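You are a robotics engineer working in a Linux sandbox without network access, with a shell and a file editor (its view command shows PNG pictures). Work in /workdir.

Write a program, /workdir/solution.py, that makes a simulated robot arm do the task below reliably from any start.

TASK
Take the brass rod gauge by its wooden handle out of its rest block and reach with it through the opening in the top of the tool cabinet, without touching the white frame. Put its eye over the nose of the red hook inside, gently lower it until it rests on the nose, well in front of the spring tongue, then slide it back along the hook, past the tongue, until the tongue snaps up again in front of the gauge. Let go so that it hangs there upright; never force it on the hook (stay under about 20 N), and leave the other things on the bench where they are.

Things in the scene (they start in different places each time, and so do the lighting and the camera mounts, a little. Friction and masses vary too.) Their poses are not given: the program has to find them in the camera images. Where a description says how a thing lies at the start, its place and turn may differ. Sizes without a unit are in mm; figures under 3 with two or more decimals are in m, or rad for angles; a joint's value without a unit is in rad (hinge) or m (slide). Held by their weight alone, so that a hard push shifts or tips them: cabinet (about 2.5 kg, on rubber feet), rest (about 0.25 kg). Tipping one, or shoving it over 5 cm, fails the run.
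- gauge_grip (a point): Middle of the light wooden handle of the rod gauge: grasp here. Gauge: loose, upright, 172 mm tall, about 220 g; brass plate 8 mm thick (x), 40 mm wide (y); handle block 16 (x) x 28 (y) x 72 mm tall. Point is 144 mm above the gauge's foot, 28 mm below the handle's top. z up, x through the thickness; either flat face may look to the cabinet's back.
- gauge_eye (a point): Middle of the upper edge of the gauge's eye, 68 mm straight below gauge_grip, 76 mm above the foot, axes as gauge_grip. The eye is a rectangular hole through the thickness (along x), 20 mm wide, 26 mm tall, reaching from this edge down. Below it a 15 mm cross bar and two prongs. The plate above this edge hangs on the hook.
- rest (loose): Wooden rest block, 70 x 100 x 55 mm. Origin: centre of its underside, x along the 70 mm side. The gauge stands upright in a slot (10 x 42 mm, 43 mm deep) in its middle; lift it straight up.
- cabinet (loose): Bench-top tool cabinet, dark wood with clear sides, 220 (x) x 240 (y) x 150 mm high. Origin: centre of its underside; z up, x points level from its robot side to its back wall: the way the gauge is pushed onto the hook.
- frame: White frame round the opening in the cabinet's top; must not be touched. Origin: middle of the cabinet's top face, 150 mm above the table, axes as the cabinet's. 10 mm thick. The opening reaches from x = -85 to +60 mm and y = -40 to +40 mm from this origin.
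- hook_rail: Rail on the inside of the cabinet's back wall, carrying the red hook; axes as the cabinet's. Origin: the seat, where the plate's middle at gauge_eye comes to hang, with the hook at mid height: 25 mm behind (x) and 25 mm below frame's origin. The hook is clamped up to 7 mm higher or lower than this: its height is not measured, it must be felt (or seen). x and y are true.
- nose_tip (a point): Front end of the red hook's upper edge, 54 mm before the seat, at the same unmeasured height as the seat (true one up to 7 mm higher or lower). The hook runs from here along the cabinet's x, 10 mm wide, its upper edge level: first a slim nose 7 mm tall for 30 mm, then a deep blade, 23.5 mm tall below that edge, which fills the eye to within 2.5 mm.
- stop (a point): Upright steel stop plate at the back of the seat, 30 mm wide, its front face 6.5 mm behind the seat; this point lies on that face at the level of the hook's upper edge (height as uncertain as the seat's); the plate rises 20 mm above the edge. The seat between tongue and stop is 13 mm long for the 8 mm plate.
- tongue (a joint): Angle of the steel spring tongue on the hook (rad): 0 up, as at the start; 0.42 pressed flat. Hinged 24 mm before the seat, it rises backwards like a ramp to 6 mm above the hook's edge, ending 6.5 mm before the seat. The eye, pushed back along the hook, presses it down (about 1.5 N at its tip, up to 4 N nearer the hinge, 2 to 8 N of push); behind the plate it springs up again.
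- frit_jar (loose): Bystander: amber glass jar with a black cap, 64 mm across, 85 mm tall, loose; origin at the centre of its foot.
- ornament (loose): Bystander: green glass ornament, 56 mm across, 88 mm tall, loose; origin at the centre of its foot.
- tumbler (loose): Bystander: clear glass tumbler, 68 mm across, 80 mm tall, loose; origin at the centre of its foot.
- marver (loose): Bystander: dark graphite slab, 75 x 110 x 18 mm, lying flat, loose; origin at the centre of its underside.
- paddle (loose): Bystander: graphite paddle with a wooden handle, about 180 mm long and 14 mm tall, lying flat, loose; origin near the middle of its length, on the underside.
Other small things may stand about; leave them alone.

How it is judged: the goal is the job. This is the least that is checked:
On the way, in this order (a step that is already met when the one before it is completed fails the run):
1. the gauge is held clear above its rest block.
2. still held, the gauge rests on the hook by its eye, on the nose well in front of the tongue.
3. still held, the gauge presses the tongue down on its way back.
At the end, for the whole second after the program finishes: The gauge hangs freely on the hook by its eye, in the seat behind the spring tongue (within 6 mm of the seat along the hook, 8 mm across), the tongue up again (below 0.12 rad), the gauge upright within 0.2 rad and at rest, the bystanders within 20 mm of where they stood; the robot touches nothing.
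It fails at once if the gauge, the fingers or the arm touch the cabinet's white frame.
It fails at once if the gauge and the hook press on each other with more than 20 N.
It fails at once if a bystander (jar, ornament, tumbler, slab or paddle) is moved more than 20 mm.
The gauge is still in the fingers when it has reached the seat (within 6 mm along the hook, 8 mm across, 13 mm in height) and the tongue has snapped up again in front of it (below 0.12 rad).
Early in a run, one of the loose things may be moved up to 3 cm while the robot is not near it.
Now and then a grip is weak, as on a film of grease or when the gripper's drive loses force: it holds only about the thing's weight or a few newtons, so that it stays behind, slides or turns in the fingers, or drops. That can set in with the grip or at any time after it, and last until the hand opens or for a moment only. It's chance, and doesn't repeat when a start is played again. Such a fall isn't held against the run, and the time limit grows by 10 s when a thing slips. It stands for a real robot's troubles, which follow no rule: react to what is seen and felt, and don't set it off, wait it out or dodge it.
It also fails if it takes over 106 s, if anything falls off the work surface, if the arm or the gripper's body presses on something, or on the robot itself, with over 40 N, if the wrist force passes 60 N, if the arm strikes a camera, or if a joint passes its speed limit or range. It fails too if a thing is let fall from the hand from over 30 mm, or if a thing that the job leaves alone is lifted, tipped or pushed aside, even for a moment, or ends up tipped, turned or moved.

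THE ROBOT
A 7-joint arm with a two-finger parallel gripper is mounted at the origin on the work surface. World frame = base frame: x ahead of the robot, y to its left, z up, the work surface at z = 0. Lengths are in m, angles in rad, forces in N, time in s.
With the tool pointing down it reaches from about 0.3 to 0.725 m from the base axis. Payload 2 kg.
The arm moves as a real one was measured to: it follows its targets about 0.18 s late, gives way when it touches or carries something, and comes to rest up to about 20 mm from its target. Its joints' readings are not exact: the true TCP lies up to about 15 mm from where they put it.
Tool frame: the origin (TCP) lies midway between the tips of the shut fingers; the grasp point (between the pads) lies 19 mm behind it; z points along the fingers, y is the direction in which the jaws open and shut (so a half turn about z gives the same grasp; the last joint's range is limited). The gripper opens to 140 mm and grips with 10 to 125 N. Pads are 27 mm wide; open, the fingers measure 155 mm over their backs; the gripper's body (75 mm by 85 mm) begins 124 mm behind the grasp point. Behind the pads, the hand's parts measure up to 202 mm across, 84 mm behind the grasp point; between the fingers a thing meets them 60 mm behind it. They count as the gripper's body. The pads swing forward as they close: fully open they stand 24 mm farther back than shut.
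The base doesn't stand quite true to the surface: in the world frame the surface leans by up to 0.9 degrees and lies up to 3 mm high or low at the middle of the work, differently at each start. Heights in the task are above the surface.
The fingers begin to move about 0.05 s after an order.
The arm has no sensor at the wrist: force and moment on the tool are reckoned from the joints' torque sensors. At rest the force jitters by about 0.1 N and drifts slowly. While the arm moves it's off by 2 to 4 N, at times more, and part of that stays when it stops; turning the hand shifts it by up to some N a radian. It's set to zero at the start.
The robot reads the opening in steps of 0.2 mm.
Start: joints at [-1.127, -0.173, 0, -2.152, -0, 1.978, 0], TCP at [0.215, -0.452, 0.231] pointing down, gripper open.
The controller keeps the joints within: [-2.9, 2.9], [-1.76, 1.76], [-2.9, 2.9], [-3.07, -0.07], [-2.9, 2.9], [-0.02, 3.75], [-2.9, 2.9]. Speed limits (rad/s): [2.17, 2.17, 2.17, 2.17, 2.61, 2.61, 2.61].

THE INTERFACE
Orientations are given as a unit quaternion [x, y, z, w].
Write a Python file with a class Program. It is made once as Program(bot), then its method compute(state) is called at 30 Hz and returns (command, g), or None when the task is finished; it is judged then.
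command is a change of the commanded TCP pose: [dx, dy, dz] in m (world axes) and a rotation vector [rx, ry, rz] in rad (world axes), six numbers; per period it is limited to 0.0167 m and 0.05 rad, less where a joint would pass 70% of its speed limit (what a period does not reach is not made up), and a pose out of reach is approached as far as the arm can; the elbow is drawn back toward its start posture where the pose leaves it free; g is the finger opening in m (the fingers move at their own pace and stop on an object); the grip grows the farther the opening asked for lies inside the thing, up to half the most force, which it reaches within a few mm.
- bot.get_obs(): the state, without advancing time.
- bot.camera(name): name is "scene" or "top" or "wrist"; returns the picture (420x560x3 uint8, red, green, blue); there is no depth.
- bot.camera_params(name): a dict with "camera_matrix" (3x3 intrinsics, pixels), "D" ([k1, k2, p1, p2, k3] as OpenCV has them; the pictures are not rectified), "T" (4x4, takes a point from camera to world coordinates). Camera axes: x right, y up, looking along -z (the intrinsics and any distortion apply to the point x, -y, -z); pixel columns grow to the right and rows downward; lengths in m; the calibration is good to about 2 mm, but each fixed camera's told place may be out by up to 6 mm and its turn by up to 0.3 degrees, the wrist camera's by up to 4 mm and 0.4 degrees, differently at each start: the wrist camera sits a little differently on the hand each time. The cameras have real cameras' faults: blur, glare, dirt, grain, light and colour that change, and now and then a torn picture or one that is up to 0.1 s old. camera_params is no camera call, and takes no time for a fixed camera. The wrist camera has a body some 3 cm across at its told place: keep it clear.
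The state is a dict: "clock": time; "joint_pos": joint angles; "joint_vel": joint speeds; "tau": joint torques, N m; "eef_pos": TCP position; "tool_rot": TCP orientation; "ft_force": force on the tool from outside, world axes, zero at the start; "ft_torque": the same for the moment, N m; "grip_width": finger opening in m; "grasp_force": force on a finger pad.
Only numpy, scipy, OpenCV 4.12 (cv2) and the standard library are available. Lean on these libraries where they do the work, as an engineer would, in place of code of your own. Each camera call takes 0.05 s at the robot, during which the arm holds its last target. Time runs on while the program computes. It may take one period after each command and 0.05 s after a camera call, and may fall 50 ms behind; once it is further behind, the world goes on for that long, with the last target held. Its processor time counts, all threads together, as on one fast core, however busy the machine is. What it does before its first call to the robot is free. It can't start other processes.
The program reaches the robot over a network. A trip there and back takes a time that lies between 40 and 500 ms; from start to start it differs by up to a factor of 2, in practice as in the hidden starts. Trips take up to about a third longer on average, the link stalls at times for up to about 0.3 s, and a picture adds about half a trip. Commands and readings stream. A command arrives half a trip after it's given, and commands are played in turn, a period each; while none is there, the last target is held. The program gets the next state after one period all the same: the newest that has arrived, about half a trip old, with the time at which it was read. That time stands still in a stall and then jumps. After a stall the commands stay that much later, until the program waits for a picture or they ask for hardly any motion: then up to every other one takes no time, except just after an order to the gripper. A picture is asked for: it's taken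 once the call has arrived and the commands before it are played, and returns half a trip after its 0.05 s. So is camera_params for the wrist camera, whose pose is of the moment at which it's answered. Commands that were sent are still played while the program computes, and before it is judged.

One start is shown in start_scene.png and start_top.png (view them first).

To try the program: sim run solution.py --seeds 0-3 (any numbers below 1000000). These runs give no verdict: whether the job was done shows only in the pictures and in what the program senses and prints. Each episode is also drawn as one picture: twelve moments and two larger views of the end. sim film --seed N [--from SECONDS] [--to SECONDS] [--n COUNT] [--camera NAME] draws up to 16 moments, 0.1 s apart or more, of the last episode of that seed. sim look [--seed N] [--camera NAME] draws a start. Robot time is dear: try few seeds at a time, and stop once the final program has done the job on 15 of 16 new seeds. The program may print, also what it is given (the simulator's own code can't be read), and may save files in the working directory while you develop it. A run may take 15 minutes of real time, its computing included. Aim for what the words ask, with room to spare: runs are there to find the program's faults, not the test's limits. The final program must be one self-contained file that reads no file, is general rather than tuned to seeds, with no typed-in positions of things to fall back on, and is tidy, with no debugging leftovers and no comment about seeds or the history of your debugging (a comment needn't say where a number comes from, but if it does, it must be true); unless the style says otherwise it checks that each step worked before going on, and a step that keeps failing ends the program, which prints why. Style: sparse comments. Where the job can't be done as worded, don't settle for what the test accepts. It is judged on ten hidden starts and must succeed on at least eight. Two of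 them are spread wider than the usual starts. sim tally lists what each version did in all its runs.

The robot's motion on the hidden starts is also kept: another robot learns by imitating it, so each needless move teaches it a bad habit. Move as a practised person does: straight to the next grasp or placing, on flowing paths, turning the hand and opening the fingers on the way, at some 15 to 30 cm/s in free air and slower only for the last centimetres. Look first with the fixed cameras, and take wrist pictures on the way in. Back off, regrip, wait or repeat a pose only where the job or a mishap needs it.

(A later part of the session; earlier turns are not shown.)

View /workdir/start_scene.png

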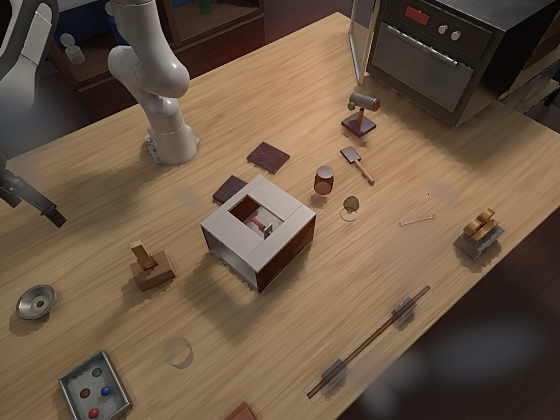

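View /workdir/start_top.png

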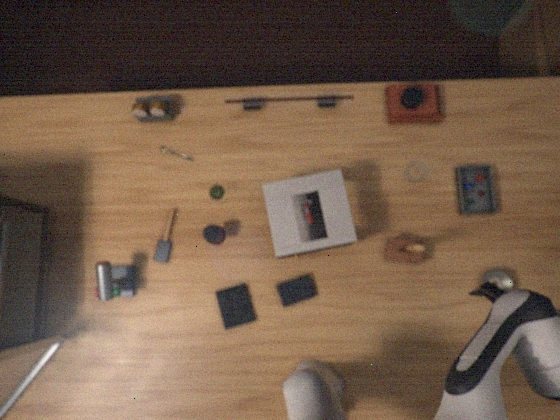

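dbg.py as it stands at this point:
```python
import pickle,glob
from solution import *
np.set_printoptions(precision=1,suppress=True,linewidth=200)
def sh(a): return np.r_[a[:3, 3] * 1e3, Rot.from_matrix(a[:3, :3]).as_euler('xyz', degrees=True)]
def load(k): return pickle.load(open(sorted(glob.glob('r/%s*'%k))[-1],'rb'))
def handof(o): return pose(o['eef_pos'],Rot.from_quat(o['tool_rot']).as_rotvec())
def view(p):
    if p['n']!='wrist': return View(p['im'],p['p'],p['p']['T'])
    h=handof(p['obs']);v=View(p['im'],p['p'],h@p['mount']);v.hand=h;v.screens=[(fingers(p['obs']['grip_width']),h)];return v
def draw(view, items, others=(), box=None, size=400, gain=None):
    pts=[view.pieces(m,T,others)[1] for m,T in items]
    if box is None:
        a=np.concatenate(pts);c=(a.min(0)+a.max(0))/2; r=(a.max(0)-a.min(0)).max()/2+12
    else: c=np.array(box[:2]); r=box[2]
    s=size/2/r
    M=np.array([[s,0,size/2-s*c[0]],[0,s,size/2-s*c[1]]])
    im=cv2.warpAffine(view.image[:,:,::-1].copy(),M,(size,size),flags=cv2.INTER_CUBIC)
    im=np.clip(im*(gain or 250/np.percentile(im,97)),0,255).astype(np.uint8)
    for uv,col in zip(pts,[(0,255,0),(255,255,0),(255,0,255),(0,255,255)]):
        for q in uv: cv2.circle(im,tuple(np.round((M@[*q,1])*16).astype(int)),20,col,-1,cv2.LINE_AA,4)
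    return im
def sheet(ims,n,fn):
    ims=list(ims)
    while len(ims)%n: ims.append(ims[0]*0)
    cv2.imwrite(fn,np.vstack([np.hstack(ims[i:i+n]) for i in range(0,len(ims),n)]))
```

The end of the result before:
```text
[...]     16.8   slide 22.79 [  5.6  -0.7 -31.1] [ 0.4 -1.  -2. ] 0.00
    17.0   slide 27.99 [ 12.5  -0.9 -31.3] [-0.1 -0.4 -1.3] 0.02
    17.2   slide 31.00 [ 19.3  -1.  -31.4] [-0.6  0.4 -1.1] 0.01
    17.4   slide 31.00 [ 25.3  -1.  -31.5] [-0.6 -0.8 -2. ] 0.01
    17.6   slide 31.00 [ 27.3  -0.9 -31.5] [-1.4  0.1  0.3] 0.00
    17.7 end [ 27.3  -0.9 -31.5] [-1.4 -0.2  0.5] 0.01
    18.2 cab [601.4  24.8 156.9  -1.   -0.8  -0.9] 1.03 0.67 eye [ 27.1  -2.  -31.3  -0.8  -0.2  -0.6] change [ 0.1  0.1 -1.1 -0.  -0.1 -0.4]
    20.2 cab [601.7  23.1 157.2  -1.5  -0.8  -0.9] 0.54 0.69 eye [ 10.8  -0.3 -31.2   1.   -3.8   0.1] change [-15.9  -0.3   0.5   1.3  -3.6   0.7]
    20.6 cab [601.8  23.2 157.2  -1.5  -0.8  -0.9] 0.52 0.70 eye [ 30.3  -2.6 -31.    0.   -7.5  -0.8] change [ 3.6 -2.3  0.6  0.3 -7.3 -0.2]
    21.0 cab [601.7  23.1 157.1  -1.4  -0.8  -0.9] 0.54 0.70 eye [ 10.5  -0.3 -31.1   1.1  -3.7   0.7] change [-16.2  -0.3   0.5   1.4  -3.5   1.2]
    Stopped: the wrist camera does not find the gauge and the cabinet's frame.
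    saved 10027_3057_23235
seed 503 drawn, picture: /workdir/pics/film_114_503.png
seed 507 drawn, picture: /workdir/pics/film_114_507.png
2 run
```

```bash
cd /workdir && sed -n 318,510p sol_notes.py
```

```bash
cd /workdir && sim film --seed 507 --from 18.2 --to 19.7 --n 16 --camera wrist; cat > rel.py <<'E'
import sys
from dbg import *
for k in sys.argv[1:]:
    log,pics,notes=load(k)
    cab=[n for n in notes if n[2][0]=='cab']
    seat=[n for n in cab if n[0]>[m for m in notes if m[2][0]=='end'][0][0]][0]
    C=seat[2][1]; G=C@seat[2][5]; h0=handof(log[seat[0]][0]); grip=inv(G)@h0
    for st,ref,sent,bias,lean in log[seat[0]-25:seat[0]+55:2]:
        h=handof(st)
        print('%.2f'%st['clock'],'w %.1f'%(st['grip_width']*1e3),'%.0f'%st['grasp_force'],sh(inv(C)@h@inv(grip)),sh(inv(C)@ref@inv(grip))[:3],st['ft_force']@C[:3,:3],np.array(st['ft_torque'])@C[:3,:3]*10)
E
python rel.py 10027_3057
```

```text
    pts = np.stack(np.meshgrid(np.array([29.5, 34.5, 39.5]) * MM, np.linspace(-12, 12, 9) * MM, heights + 0.020,
                               indexing="ij"), -1)
    front, ridge, back = view.sample(view.project(apply(cabinet, pts)))[..., 1:].mean((1, 3))
    return heights[np.argmax(2 * ridge - front - back)]


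# ---------------------------------------------------------------- arm

LINKS = [(0, 0.333, 0), (0, 0, -1), (0, 0.316, 1), (0.0825, 0, 1), (-0.0825, 0.384, -1), (0, 0, 1), (0.088, 0, 1)]
LINK_POSES = [pose((a, 0, 0), (twist * np.pi / 2, 0, 0)) @ pose(UP * d) for a, d, twist in LINKS]
JOINT_STIFFNESS = np.diag([40.0, 30, 50, 25, 35, 25, 10])
FLANGE_STIFFNESS = np.diag([400.0, 400, 400, 15, 15, 15])
FRICTION = np.array([0.12, 0.95, 0.12, 0.8, 0.5, 0.48, 0.42])
SAG = np.array([0, -1.5, 0, 1.2, 0, 0, 0])
HAND_ROLL = 0.026  # the hand's true roll about the line from the base differs from the joints' reading
HAND_LENGTH = 0.35
GAUGE_WEIGHT = 2.2


def jacobians(q, *points):
    frames = np.array(list(itertools.accumulate((L @ pose(rotvec=UP * a) for L, a in zip(LINK_POSES, q)), np.matmul)))
    axes = frames[:, :3, 2]
    return [np.vstack([np.cross(axes, p - frames[:, :3, 3]).T, axes.T]) for p in points]


class Arm:
    """Makes the soft, sticky arm follow `ref`: friction and `force` are fed forward, the rest is integrated."""

    def __init__(self, state):
        self.read(state)
        self.ref = self.aim = self.sent = self.hand
        self.trail = deque([self.ref], 21)
        self.bias, self.lean, self.load = np.zeros(6), np.zeros(7), np.zeros(7)
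        self.force = np.zeros(3)
        self.yielding = NOWHERE  # directions left to the contact
        self.clock = state["clock"]

    def read(self, state):
        self.state = state
        self.hand = pose(state["eef_pos"], Rot.from_quat(state["tool_rot"]).as_rotvec())
        self.J, self.J_flange, self.J_eye = jacobians(
            state["joint_pos"], *apply(self.hand, np.outer((0, -0.244, 0.049), UP)))
        self.velocity = self.J @ state["joint_vel"]
        self.speed = np.linalg.norm(self.velocity[:3])

    def lag(self):
        """How far the hand is from the reference, allowing for the link's and the arm's delay."""
        due = list(self.trail)[:-9] or [self.trail[0]]
        return between(self.hand, min(due, key=lambda T: np.linalg.norm(T[:3, 3] - self.hand[:3, 3])))

    def command(self):
        if self.state["clock"] > self.clock:
            error = self.lag()
            error[:3] -= self.yielding @ error[:3] @ self.yielding
            slack, limit = np.repeat((0.4 * MM, 0.003), 3), np.repeat((0.02, 0.06), 3)
            gain = 1.3 / (1 + (self.speed / 0.08) ** 2)
            self.bias = np.clip(self.bias + gain * DT * (error - np.clip(error, -slack, slack)), -limit, limit)
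        self.clock = self.state["clock"]
        self.trail.append(self.ref)
        aim = moved(self.ref, self.bias)
        self.lean = np.clip(self.lean + np.linalg.pinv(self.J) @ between(self.aim, aim) / 0.003, -1, 1)
        self.aim = aim
        self.load += 0.25 * (SAG + self.J_eye[:3].T @ self.force - self.load)
        stiffness = JOINT_STIFFNESS + self.J_flange.T @ FLANGE_STIFFNESS @ self.J_flange
        give = self.J @ np.linalg.solve(stiffness, FRICTION * self.lean + self.load)
        step = between(self.sent, moved(aim, give))
        step /= max(1.0, np.linalg.norm(step[:3]) / 0.014, np.linalg.norm(step[3:]) / 0.04)
        self.sent = moved(self.sent, step)
        return step


def after_descent(T, drop):
    """Where a thing seen from the wrist will seem to be once the hand has come down by `drop`."""
    return pose(drop * HAND_ROLL * np.cross(UP, T[:3, 3]) / np.hypot(*T[:2, 3])) @ T


def path(start, legs, blend):
    """Poses, one per period, along straight legs (pose, speed), with corners and ends rounded over `blend` s."""
    knots = np.array([np.zeros(6)] + [between(start, T) for T, _ in legs])
    spans = [max(np.linalg.norm(d[:3]) / speed, HAND_LENGTH * np.linalg.norm(d[3:]) / speed, DT)
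             for d, (_, speed) in zip(np.diff(knots, axis=0), legs)]
    times = np.r_[0, np.cumsum(spans)]
    window = np.sin(np.linspace(0, np.pi, round(blend / DT) + 2)[1:-1])
    ticks = np.arange(2 - len(window), np.ceil(times[-1] / DT) + len(window)) * DT
    track = [np.convolve(np.interp(ticks, times, k), window / window.sum(), "valid") for k in knots.T]
    return [moved(start, twist) for twist in np.transpose(track)]


# ---------------------------------------------------------------- the job

class Failure(Exception):
    pass


class Dropped(Failure):
    pass


class Program:
    def __init__(self, bot):
        self.bot = bot
        self.arm = Arm(bot.get_obs())
        self.wrist = bot.camera_params("wrist")
        self.mount = inv(self.arm.hand) @ self.wrist["T"]
        self.centred = self.holding = self.on_hook = False
        self.opening = OPEN
        self.cabinet = self.stand = self.gauge = self.hook_z = None
        self.grip = GRIP  # the hand's pose in the gauge's axes
        self.job = self.run()

    def compute(self, state):
        self.arm.read(state)
        try:
            next(self.job)
        except StopIteration:
            return None
        except Failure as why:
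            print(f"Stopped: {why}.")
            return None
        return self.arm.command(), self.opening

    def note(self, *a): pass

    # ---- moving and feeling

    def tick(self):
        yield
        if self.holding and self.arm.state["grip_width"] < 0.018:
            self.holding = False
            raise Dropped("the gauge slipped out of the fingers and fell where it cannot be taken up again")

    def move(self, *legs, blend=0.5, until=lambda: False):
        """Follow the legs; returns True if `until` cut the move short."""
        for T in path(self.arm.ref, legs, blend):
            self.arm.ref = T
            yield from self.tick()
            if until():
                return True
        return False

    def wait(self, done, timeout):
        for _ in range(round(timeout / DT)):
            if done():
                return True
            yield from self.tick()
        return done()

    def settle(self, tolerance, timeout=1.5):
        arm = self.arm
        yield from self.wait(
            lambda: arm.speed < 0.012 and np.linalg.norm((arm.ref - arm.hand)[:3, 3]) < tolerance, timeout)

    def weak(self):
        return self.arm.state["grasp_force"] < 35

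    def felt(self):
        return self.arm.state["ft_force"] @ self.cabinet[:3, :3]

    def eye(self):
        """Where the held gauge's eye is in the cabinet."""
        return (inv(self.cabinet) @ self.arm.hand @ inv(self.grip))[:3, 3]

    def hand_at(self, x, z):
        """The hand's pose that puts the eye, upright, at (x, 0, z) in the cabinet."""
        return self.cabinet @ pose((x, 0, z)) @ self.grip

    def close(self, gauge):
        self.opening = 0.0
        yield from self.wait(lambda: self.arm.state["grip_width"] < 0.030, 2.0)
        yield from self.wait(lambda: not self.weak(), 0.4)
        self.holding = self.arm.state["grip_width"] > 0.022 and not self.weak()
        self.grip = inv(gauge) @ self.arm.hand
        self.grip[1, 3] = 0.0  # the pads centre the handle
        return self.holding

    def open(self, width):
        self.holding, self.opening = False, width
        self.arm.force = np.zeros(3)
        if not (yield from self.wait(lambda: self.arm.state["grip_width"] > width - 0.004, 2.0)):
            raise Failure("the fingers do not open")

    # ---- seeing

    def fixed_view(self, name):
        params = self.bot.camera_params(name)
        return View(self.bot.camera(name), params, params["T"])

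    def wrist_view(self):
        """A wrist picture and the hand's pose when it was taken."""
        image = self.bot.camera("wrist")
        self.arm.read(self.bot.get_obs())
        hand = moved(self.arm.hand, -0.06 * self.arm.velocity)
        view = View(image, self.wrist, hand @ self.mount)
```

```text
picture: /workdir/pics/part_4_507.png
17.08 w 26.6 61 [ 13.9  -2.  -31.2  -0.7   0.2  -0.7] [ 29.5  -1.1 -30.9] [-2.   1.3  1.8] [-1.4  3.1 -1.1]
17.15 w 26.6 61 [ 16.1  -2.  -31.2  -0.7   0.1  -0.7] [ 30.8  -1.1 -30.9] [-1.2  0.1  1.5] [0.1 3.1 0.1]
17.22 w 26.6 61 [ 18.1  -2.1 -31.2  -0.7   0.   -0.7] [ 30.8  -1.1 -30.9] [-3.4  0.5  2.5] [-0.7  1.8 -0.4]
17.28 w 26.6 61 [ 20.1  -2.  -31.2  -0.7  -0.   -0.7] [ 30.8  -1.1 -30.9] [-3.   0.8  1.1] [-0.7  1.  -0.4]
17.33 w 26.6 61 [ 21.7  -2.  -31.3  -0.7  -0.1  -0.7] [ 30.8  -1.1 -30.9] [-3.9  1.1  1.8] [-1.1  0.5 -0.7]
17.42 w 26.6 61 [ 24.2  -2.  -31.3  -0.7  -0.2  -0.7] [ 30.8  -1.1 -30.9] [-2.   0.6  1.8] [-0.8  2.4 -0.3]
17.48 w 26.6 61 [ 26.   -2.  -31.3  -0.7  -0.2  -0.7] [ 30.8  -1.1 -30.9] [-2.   1.4  1.8] [-1.6  1.8 -1.2]
17.55 w 26.6 61 [ 27.2  -2.  -31.3  -0.7  -0.3  -0.7] [ 30.8  -1.1 -30.9] [-3.6  2.4  3.6] [-2.6  5.1 -2. ]
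17.62 w 26.6 61 [ 27.   -2.  -31.3  -0.8  -0.2  -0.6] [ 30.8  -1.1 -30.9] [-3.3  1.9  2.2] [-2.6  3.2 -1.7]
17.68 w 26.6 61 [ 27.1  -2.  -31.3  -0.8  -0.2  -0.6] [ 30.8  -1.1 -30.9] [-3.9  1.7  2.8] [-1.8  3.5 -1.5]
17.74 w 26.6 61 [ 27.1  -2.  -31.3  -0.8  -0.2  -0.6] [ 30.4  -1.1 -30.9] [-3.7  1.4  2.9] [-2.3  3.6 -1.1]
17.82 w 26.6 61 [ 27.1  -2.  -31.3  -0.8  -0.2  -0.6] [ 28.3  -1.1 -30.9] [-3.8  1.6  2.8] [-2.2  3.6 -1.4]
17.88 w 26.6 61 [ 27.1  -2.  -31.3  -0.8  -0.2  -0.6] [ 27.1  -1.1 -30.9] [-3.7  1.7  2.9] [-2.2  3.6 -1.2]
18.38 w 26.6 61 [ 26.8  -2.  -31.3  -0.7  -0.2  -0.6] [ 27.1  -1.1 -30.9] [-2.4  1.8  1.3] [-2.1 -0.1 -1.5]
18.44 w 26.6 61 [ 26.8  -2.  -31.3  -0.7  -0.2  -0.6] [ 27.1  -1.1 -30.9] [-2.4  1.8  1.3] [-2.3 -0.2 -1.4]
18.51 w 26.6 61 [ 26.8  -2.  -31.3  -0.7  -0.2  -0.6] [ 27.1  -1.1 -30.9] [-2.5  1.8  1.4] [-2.5 -0.1 -1.6]
18.57 w 30.6 0 [ 26.7  -2.  -31.4  -0.7  -0.2  -0.6] [ 27.1  -1.1 -30.9] [-2.4  2.   0.9] [-2.6 -0.7 -1.6]
18.63 w 44.1 0 [ 26.3  -1.9 -31.8  -0.8  -0.1  -0.6] [ 27.1  -1.1 -30.8] [-2.8  1.1  0.2] [-1.4 -0.9 -0.7]
18.71 w 46.0 0 [ 25.9  -1.9 -32.1  -0.8  -0.1  -0.6] [ 27.1  -1.1 -29.9] [-2.7  1.   0.3] [-0.9 -0.2 -0.6]
18.77 w 46.0 0 [ 25.8  -1.9 -32.3  -0.8  -0.1  -0.6] [ 27.1  -1.1 -27.5] [-2.3  1.6  0. ] [-2.3 -0.4 -1.3]
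18.84 w 46.0 0 [ 25.8  -1.9 -32.3  -0.8  -0.1  -0.6] [ 27.2  -1.2 -23.2] [-2.3  1.7 -0.2] [-2.2 -0.8 -1.3]
18.91 w 46.0 0 [ 25.8  -1.9 -32.3  -0.7  -0.1  -0.6] [ 27.3  -1.3 -16.8] [-2.5  2.  -0.1] [-2.5 -0.8 -1.5]
18.98 w 46.0 0 [ 25.8  -1.8 -32.3  -0.7  -0.1  -0.6] [27.4 -1.5 -8.5] [-2.3  1.9 -0.2] [-2.2 -0.3 -1.6]
19.04 w 46.0 0 [ 25.9  -1.8 -32.1  -0.7  -0.1  -0.6] [27.5 -1.6  1.2] [-2.3  1.7 -0.7] [-2.  -0.6 -1.4]
19.11 w 46.0 0 [ 26.3  -1.7 -31.2  -0.7  -0.2  -0.6] [27.7 -1.8 11.7] [-1.8  1.7 -1.5] [-2.  -0.6 -1.4]
19.18 w 46.0 0 [ 26.8  -1.7 -29.   -0.7  -0.2  -0.6] [27.8 -2.  21.5] [-1.9  1.5 -1.4] [-2.1 -0.2 -1.4]
19.24 w 46.0 0 [ 27.   -1.8 -24.9  -0.7  -0.2  -0.6] [27.9 -2.1 29.8] [-2.3  2.1 -3.4] [-2.7 -2.6 -1.7]
19.31 w 46.0 0 [ 27.1  -2.  -18.6  -0.7  -0.2  -0.6] [28.  -2.2 36.3] [-1.2  0.9 -0.9] [-1.2  1.2 -0.9]
19.38 w 46.0 0 [ 27.3  -2.2 -10.1  -0.8  -0.1  -0.7] [28.1 -2.3 40.6] [-2.4  0.1 -2.2] [-0.4 -1.9  0.1]
19.44 w 46.0 0 [27.5 -2.5  0.1 -0.8 -0.2 -0.7] [28.1 -2.4 43. ] [-0.7  0.8 -1.3] [-1.4  0.6 -0.7]
19.51 w 46.0 0 [27.7 -2.8 11.2 -0.8 -0.2 -0.7] [28.1 -2.4 44. ] [-1.7  2.1 -1.2] [-2.7 -1.  -1.8]
19.57 w 46.0 0 [27.8 -3.1 21.9 -0.8 -0.3 -0.7] [28.1 -2.4 44.1] [ 0.5  1.6 -1.8] [-2.2  0.5 -1.5]
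19.64 w 46.0 0 [27.9 -3.3 31.3 -0.8 -0.4 -0.7] [28.1 -2.4 44.1] [-1.6  0.  -0.6] [-0.1 -1.1  0.2]
19.71 w 46.0 0 [28.  -3.4 38.5 -0.8 -0.5 -0.7] [28.1 -2.4 44.1] [-1.7  1.9 -0.4] [-2.5 -1.  -1.8]
19.77 w 46.0 0 [28.1 -3.4 43.2 -0.8 -0.6 -0.7] [28.1 -2.4 44.1] [-1.3  1.  -2.7] [-1.7 -2.6 -0.9]
19.84 w 46.0 0 [28.2 -3.4 45.5 -0.8 -0.6 -0.7] [28.1 -2.4 44.1] [-0.3  1.1 -1. ] [-1.8  0.5 -1. ]
```

View /workdir/pics/part_4_507.png

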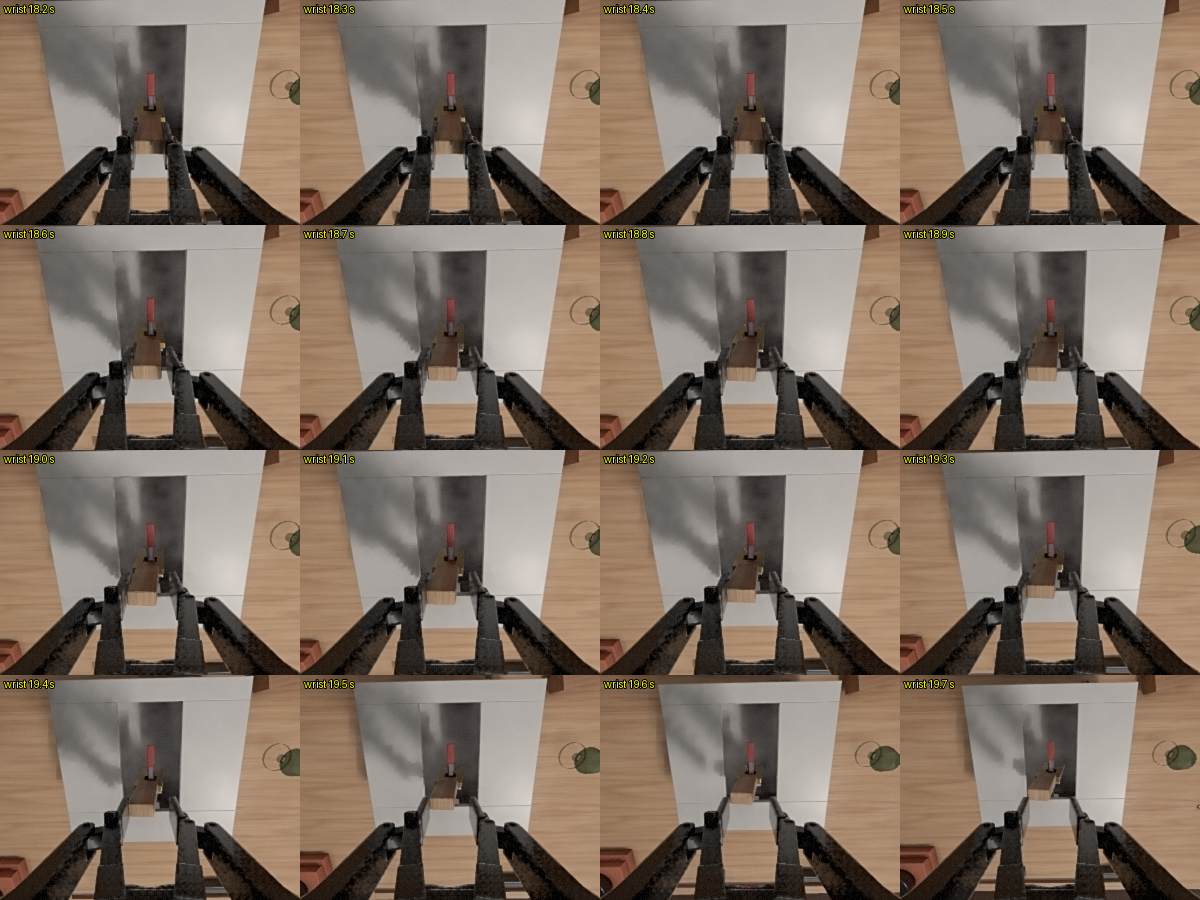

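```bash
cd /workdir && cat > rel2.py <<'E'
import sys
from dbg import *
HOOK=Model([((-29,y,0),(5,y,0)) for y in (-5,5)],step=4)
ims=[]
for k in sys.argv[1:]:
    log,pics,notes=load(k)
    e=[m for m in notes if m[2][0]=='end'][0][0]
    for n in [n for n in notes if n[2][0]=='cab' and n[0]>e][:2]:
        p=pics[n[1]-1]; v=view(p); C=n[2][1]; G=C@n[2][5]
        c=v.project(apply(G,[0,0,0.01]))
        ims.append(draw(v,[],box=(c[0],c[1],60),size=480))
        ims.append(draw(v,[(GAUGE,G),(HOOK,C@pose(UP*p['hook_z']))],box=(c[0],c[1],60),size=480))
sheet(ims,4,'pics/z.png')
E
python rel2.py 10027_3057 9833_2850
```

View /workdir/pics/z.png

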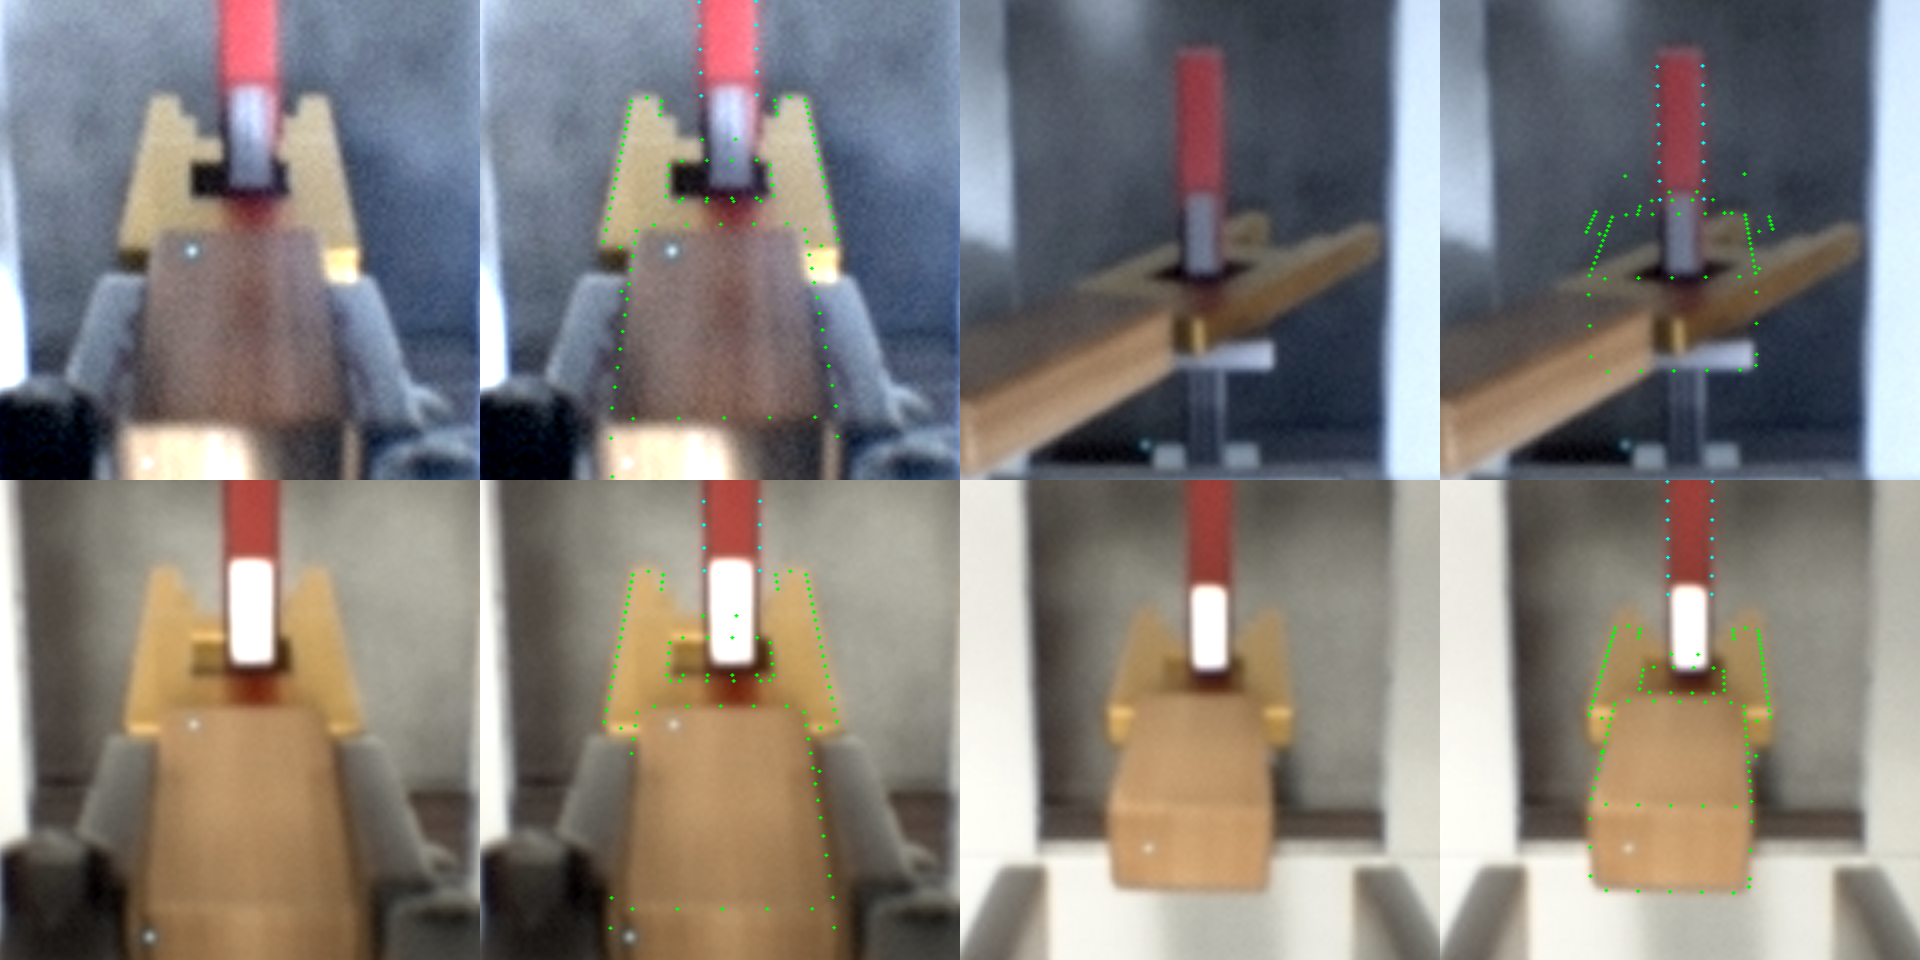

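```bash
cd /workdir && cat > st.py <<'E'
import sys,os
from dbg import *
fs=sorted(glob.glob('r/*.pkl'),key=os.path.getmtime)[-int(sys.argv[1]):]
for f in fs:
    log,pics,notes=pickle.load(open(f,'rb'))
    ends=[m for m in notes if m[2][0]=='end']
    if not ends: continue
    e=ends[0]
    cs=[n for n in notes if n[2][0]=='cab' and n[0]>=e[0]]
    pre=[n for n in notes if n[2][0]=='cab' and n[0]<e[0]][-1]
    t=[m for m in notes if m[2][0]=='touch'][0]
    if not cs: continue
    C0=pre[2][1];C1=cs[0][2][1]
    print(f[2:-4].ljust(18),'cab',sh(C1)[[0,1,5]],'entry y %.1f'%(pre[2][5][1,3]*1e3),'touch %.1f'%t[2][1][1],'end %.1f'%e[2][1][1],'seat',sh(cs[0][2][5])[[0,1,3,5]],'dcab',sh(inv(C0)@C1)[[1,3,5]],'last',sh(cs[-1][2][5])[[1,3]],'%.2f'%cs[-1][2][2],len(cs))
E
python st.py 70
```

```text
10087_2712_22838   cab [697.2   9.5   3.7] entry y 2.1 touch -0.1 end 0.5 seat [27.6 -0.2 -0.4  0.3] dcab [ 0.5  0.4 -0. ] last [-0.6  0.3] 1.15 2
10049_3043_22839   cab [640.8  60.2 -12.3] entry y -0.5 touch -0.2 end -0.5 seat [27.  -1.1 -0.5 -0.8] dcab [0.4 0.2 0.2] last [-1.   0.4] 1.16 2
9913_2796_22839    cab [560.7 -20.5 -11.8] entry y -1.9 touch 0.3 end -0.3 seat [25.3 -1.8  0.8 -0.9] dcab [ 1.7 -0.6  0. ] last [-1.8  0.3] 1.16 2
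9932_2972_22841    cab [651.7  17.2   0. ] entry y 3.3 touch -0.3 end -0.8 seat [27.4 -1.9 -0.1 -1.1] dcab [ 1.1 -0.1 -0. ] last [-1.9  0.3] 1.17 2
10091_2756_22856   cab [697.5 -46.8  -4.6] entry y -0.6 touch -1.0 end -1.5 seat [26.7 -1.5  0.1  0.8] dcab [ 0.6 -0.4 -0.8] last [-1.2 -0.7] 1.13 2
10032_3011_22857   cab [550.7  54.    5.1] entry y 0.5 touch -0.4 end -0.7 seat [25.5 -1.6  0.2 -0.4] dcab [ 1.5  0.1 -0.1] last [-1.8  1.2] 0.97 2
9948_3075_22857    cab [ 653.9 -102.4   -0.2] entry y 0.6 touch -0.1 end 0.8 seat [27.1 -1.   0.3  0.6] dcab [ 1.8 -0.2  0.4] last [-0.8  1.2] 1.01 2
9992_2873_22860    cab [ 681.2 -128.2   -5.7] entry y 1.1 touch -0.4 end 1.1 seat [27.2  0.4  0.6  0.1] dcab [ 0.7 -0.3 -0.1] last [ 0.8 -0.3] 1.11 2
10026_3000_21935   cab [551.3 -87.2  -4.2] entry y -5.6 touch -0.3 end -0.2 seat [26.3  0.9 -2.6 -0.6] dcab [-1.8  2.4  0.4] last [-0.1 -0.7] 0.69 2
10026_3000_22498   cab [553.9 -86.2  -4.2] entry y 0.7 touch -0.7 end 0.7 seat [27.7  0.3 -0.  -0.2] dcab [0.5 0.2 0.2] last [ 0.3 -0.2] 0.83 2
10035_2924_22497   cab [ 678.5 -176.   -10.8] entry y -1.0 touch -0.9 end -1.4 seat [26.8 -2.2 -0.5  0.6] dcab [ 0.8  0.2 -0.1] last [-1.5  2.1] 1.15 2
10051_3122_21895   cab [714.4 -53.7  12.2] entry y -4.0 touch -2.0 end 0.0 seat [26.4 -1.1  0.1  0. ] dcab [ 1.  -0.   0.2] last [-1.1  0.6] 0.85 2
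10051_3122_22566   cab [718.9 -54.2  12.1] entry y 3.5 touch -0.4 end -0.2 seat [ 0.2 -2.4 -1.1  0.1] dcab [ 0.1  0.  -0.1] last [-1.7  1.3] 1.11 4
10051_3122_22721   cab [719.4 -53.4  12.1] entry y 3.2 touch -0.8 end 0.2 seat [ 0.3 -1.8 -0.6  0.3] dcab [ 0.8  0.1 -0. ] last [-0.6  0.5] 0.52 7
10051_3122_22796   cab [719.2 -53.5  12.1] entry y 0.9 touch 1.1 end -1.0 seat [-1.1 -1.9  0.2  0.5] dcab [ 0.8  0.  -0. ] last [-1.5  0.3] 1.12 5
10068_2959_21925   cab [595.8  -7.2 -12.4] entry y -2.9 touch 0.2 end -0.7 seat [24.8 -2.  -0.  -0.3] dcab [ 1.1 -0.1  0.3] last [-1.6  1.1] 0.81 2
10068_2959_22569   cab [598.7  -8.  -12.4] entry y -1.2 touch 1.0 end -0.8 seat [-0.5 -0.8  0.  -1. ] dcab [1.4 0.1 0.2] last [-6.3 -0.5] 0.48 5
10068_2959_22717   cab [599.6  -9.  -12.5] entry y 0.0 touch 0.9 end -0.2 seat [-0.8 -0.6 -0.4  0.1] dcab [0.5 0.2 0.1] last [5.7 1.2] 0.41 8
10068_2959_22789   cab [599.5  -9.1 -12.5] entry y -1.1 touch 0.9 end -0.3 seat [-0.7 -0.6 -0.5 -0.5] dcab [0.5 0.2 0.2] last [-2.7  0.6] 0.62 5
10077_2793_22295   cab [570.   89.5   7.3] entry y 1.2 touch -0.3 end -0.6 seat [26.8 -1.8 -0.3 -0.4] dcab [1.  0.1 0.1] last [-2.   0.5] 0.00 2
10152_2732_22274   cab [604.6 106.8 -12.5] entry y -4.2 touch 0.3 end -0.9 seat [26.4 -0.9  0.2  0.4] dcab [ 0.3 -0.4 -0.1] last [-0.9  0. ] 0.00 2
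10152_2732_22711   cab [604.5 106.8 -12.5] entry y -0.7 touch 0.5 end -0.8 seat [27.  -0.7 -0.3  0.2] dcab [-0.1  0.  -0.1] last [-1.3 -0.4] 1.16 2
10231_2946_22518   cab [639.9 -85.6  -7.5] entry y -0.4 touch -1.1 end -0.7 seat [27.  -1.8 -0.3  0.3] dcab [0.9 0.  0.2] last [-1.7  0.4] 1.22 2
10286_2912_22292   cab [642.4 108.9   7.4] entry y -3.5 touch 0.2 end -0.3 seat [27.3 -1.3  0.3 -0.3] dcab [ 1.3 -0.3 -0.2] last [-1.2 -0.2] 0.00 2
10286_2912_22592   cab [642.3 109.1   7.4] entry y -0.5 touch 0.0 end 0.3 seat [27.7 -0.9  0.2 -0.5] dcab [ 1.4 -0.3 -0.2] last [-0.8 -0.8] 1.18 2
10286_2912_22790   cab [642.4 108.5   7.4] entry y -0.3 touch 0.2 end -0.9 seat [-17.   -1.4  -0.1   0.3] dcab [0.1 0.1 0. ] last [-1.6  0.7] 1.16 4
9775_3207_21947    cab [624.7 112.7  -8.4] entry y -2.0 touch 0.8 end -0.1 seat [26.6 -0.7  0.4 -0.3] dcab [ 0.8 -0.5  0.1] last [-1.8 -0.2] 0.90 2
9775_3207_22275    cab [627.9 110.8  -8.3] entry y -4.4 touch -1.3 end -0.5 seat [27.1 -0.7 -0.1 -0.7] dcab [ 0.2 -0.   0.1] last [-0.7 -0.1] 0.00 2
9775_3207_22730    cab [628.1 110.9  -8.3] entry y 1.0 touch -0.6 end -0.4 seat [28.1 -0.4 -0.1  0. ] dcab [ 0.  -0.1  0. ] last [-0.5  0. ] 1.10 2
9791_2703_22500    cab [602.  120.8 -14.2] entry y 0.5 touch 1.1 end -0.9 seat [27.5 -1.  -0.1 -0.2] dcab [ 0.4 -0.1 -0.1] last [-1.1 -0.4] 1.23 2
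9867_2785_22517    cab [655.1  59.4 -10.1] entry y -0.5 touch 0.5 end -1.5 seat [26.9 -2.   0.  -0.1] dcab [ 0.9 -0.4 -0.2] last [-1.6 -0.8] 1.08 2
9905_3001_21893    cab [663.4 -84.1 -14.5] entry y -5.3 touch -0.7 end -1.1 seat [27.  -1.3 -0.2 -0.2] dcab [0.9 0.3 0.2] last [-0.9  0. ] 0.75 2
9905_3001_22565    cab [666.9 -85.6 -14.6] entry y -1.8 touch -0.5 end -1.3 seat [27.9 -2.  -0.9  0.6] dcab [0.4 0.6 0. ] last [-0.5  0.5] 1.08 2
9937_3052_21926    cab [674.8  39.6   1.6] entry y -5.4 touch -0.7 end -1.8 seat [25.6 -3.8 -0.4  0.2] dcab [1.6 0.2 0.1] last [-1.3  1.1] 0.92 2
9937_3052_22565    cab [674.9  38.6   1.6] entry y -0.1 touch -1.4 end -0.2 seat [-0.5 -1.2 -0.8  0.6] dcab [ 0.9  0.3 -0. ] last [-1.3  0.2] 0.66 6
9937_3052_22713    cab [675.   38.1   1.6] entry y -0.1 touch -1.1 end 0.5 seat [-0.8 -0.2  0.5  1.2] dcab [ 0.5  0.2 -0.1] last [-0.6  1.6] 0.85 5
9937_3052_22793    cab [675.   38.3   1.6] entry y -0.2 touch -1.6 end 0.1 seat [-1.1 -0.6 -0.8  0.4] dcab [ 0.6  0.2 -0.1] last [0.7 0. ] 1.05 6
9968_3167_22280    cab [556.6  -4.8  -7. ] entry y -1.0 touch -0.1 end 0.0 seat [27.8  0.1  1.  -0.3] dcab [1.2 0.2 0. ] last [-0.9  0.4] 0.00 2
9968_3167_22497    cab [556.2  -4.8  -6.9] entry y 0.1 touch 0.1 end 0.2 seat [27.3 -1.1 -0.1 -0.5] dcab [1.1 0.2 0. ] last [-0.8  0.7] 1.20 2
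10027_3057_23235   cab [601.4  24.8  -0.9] entry y 1.7 touch 0.2 end -0.9 seat [27.1 -2.  -0.8 -0.6] dcab [0.8 0.5 0.1] last [-0.3  1.1] 0.54 4
9833_2850_23237    cab [686.9 -83.9  -0.5] entry y -1.6 touch -1.2 end -0.4 seat [28.  -2.2 -0.3 -0.2] dcab [1.6 0.  0. ] last [-2.   1.2] 1.02 2
```

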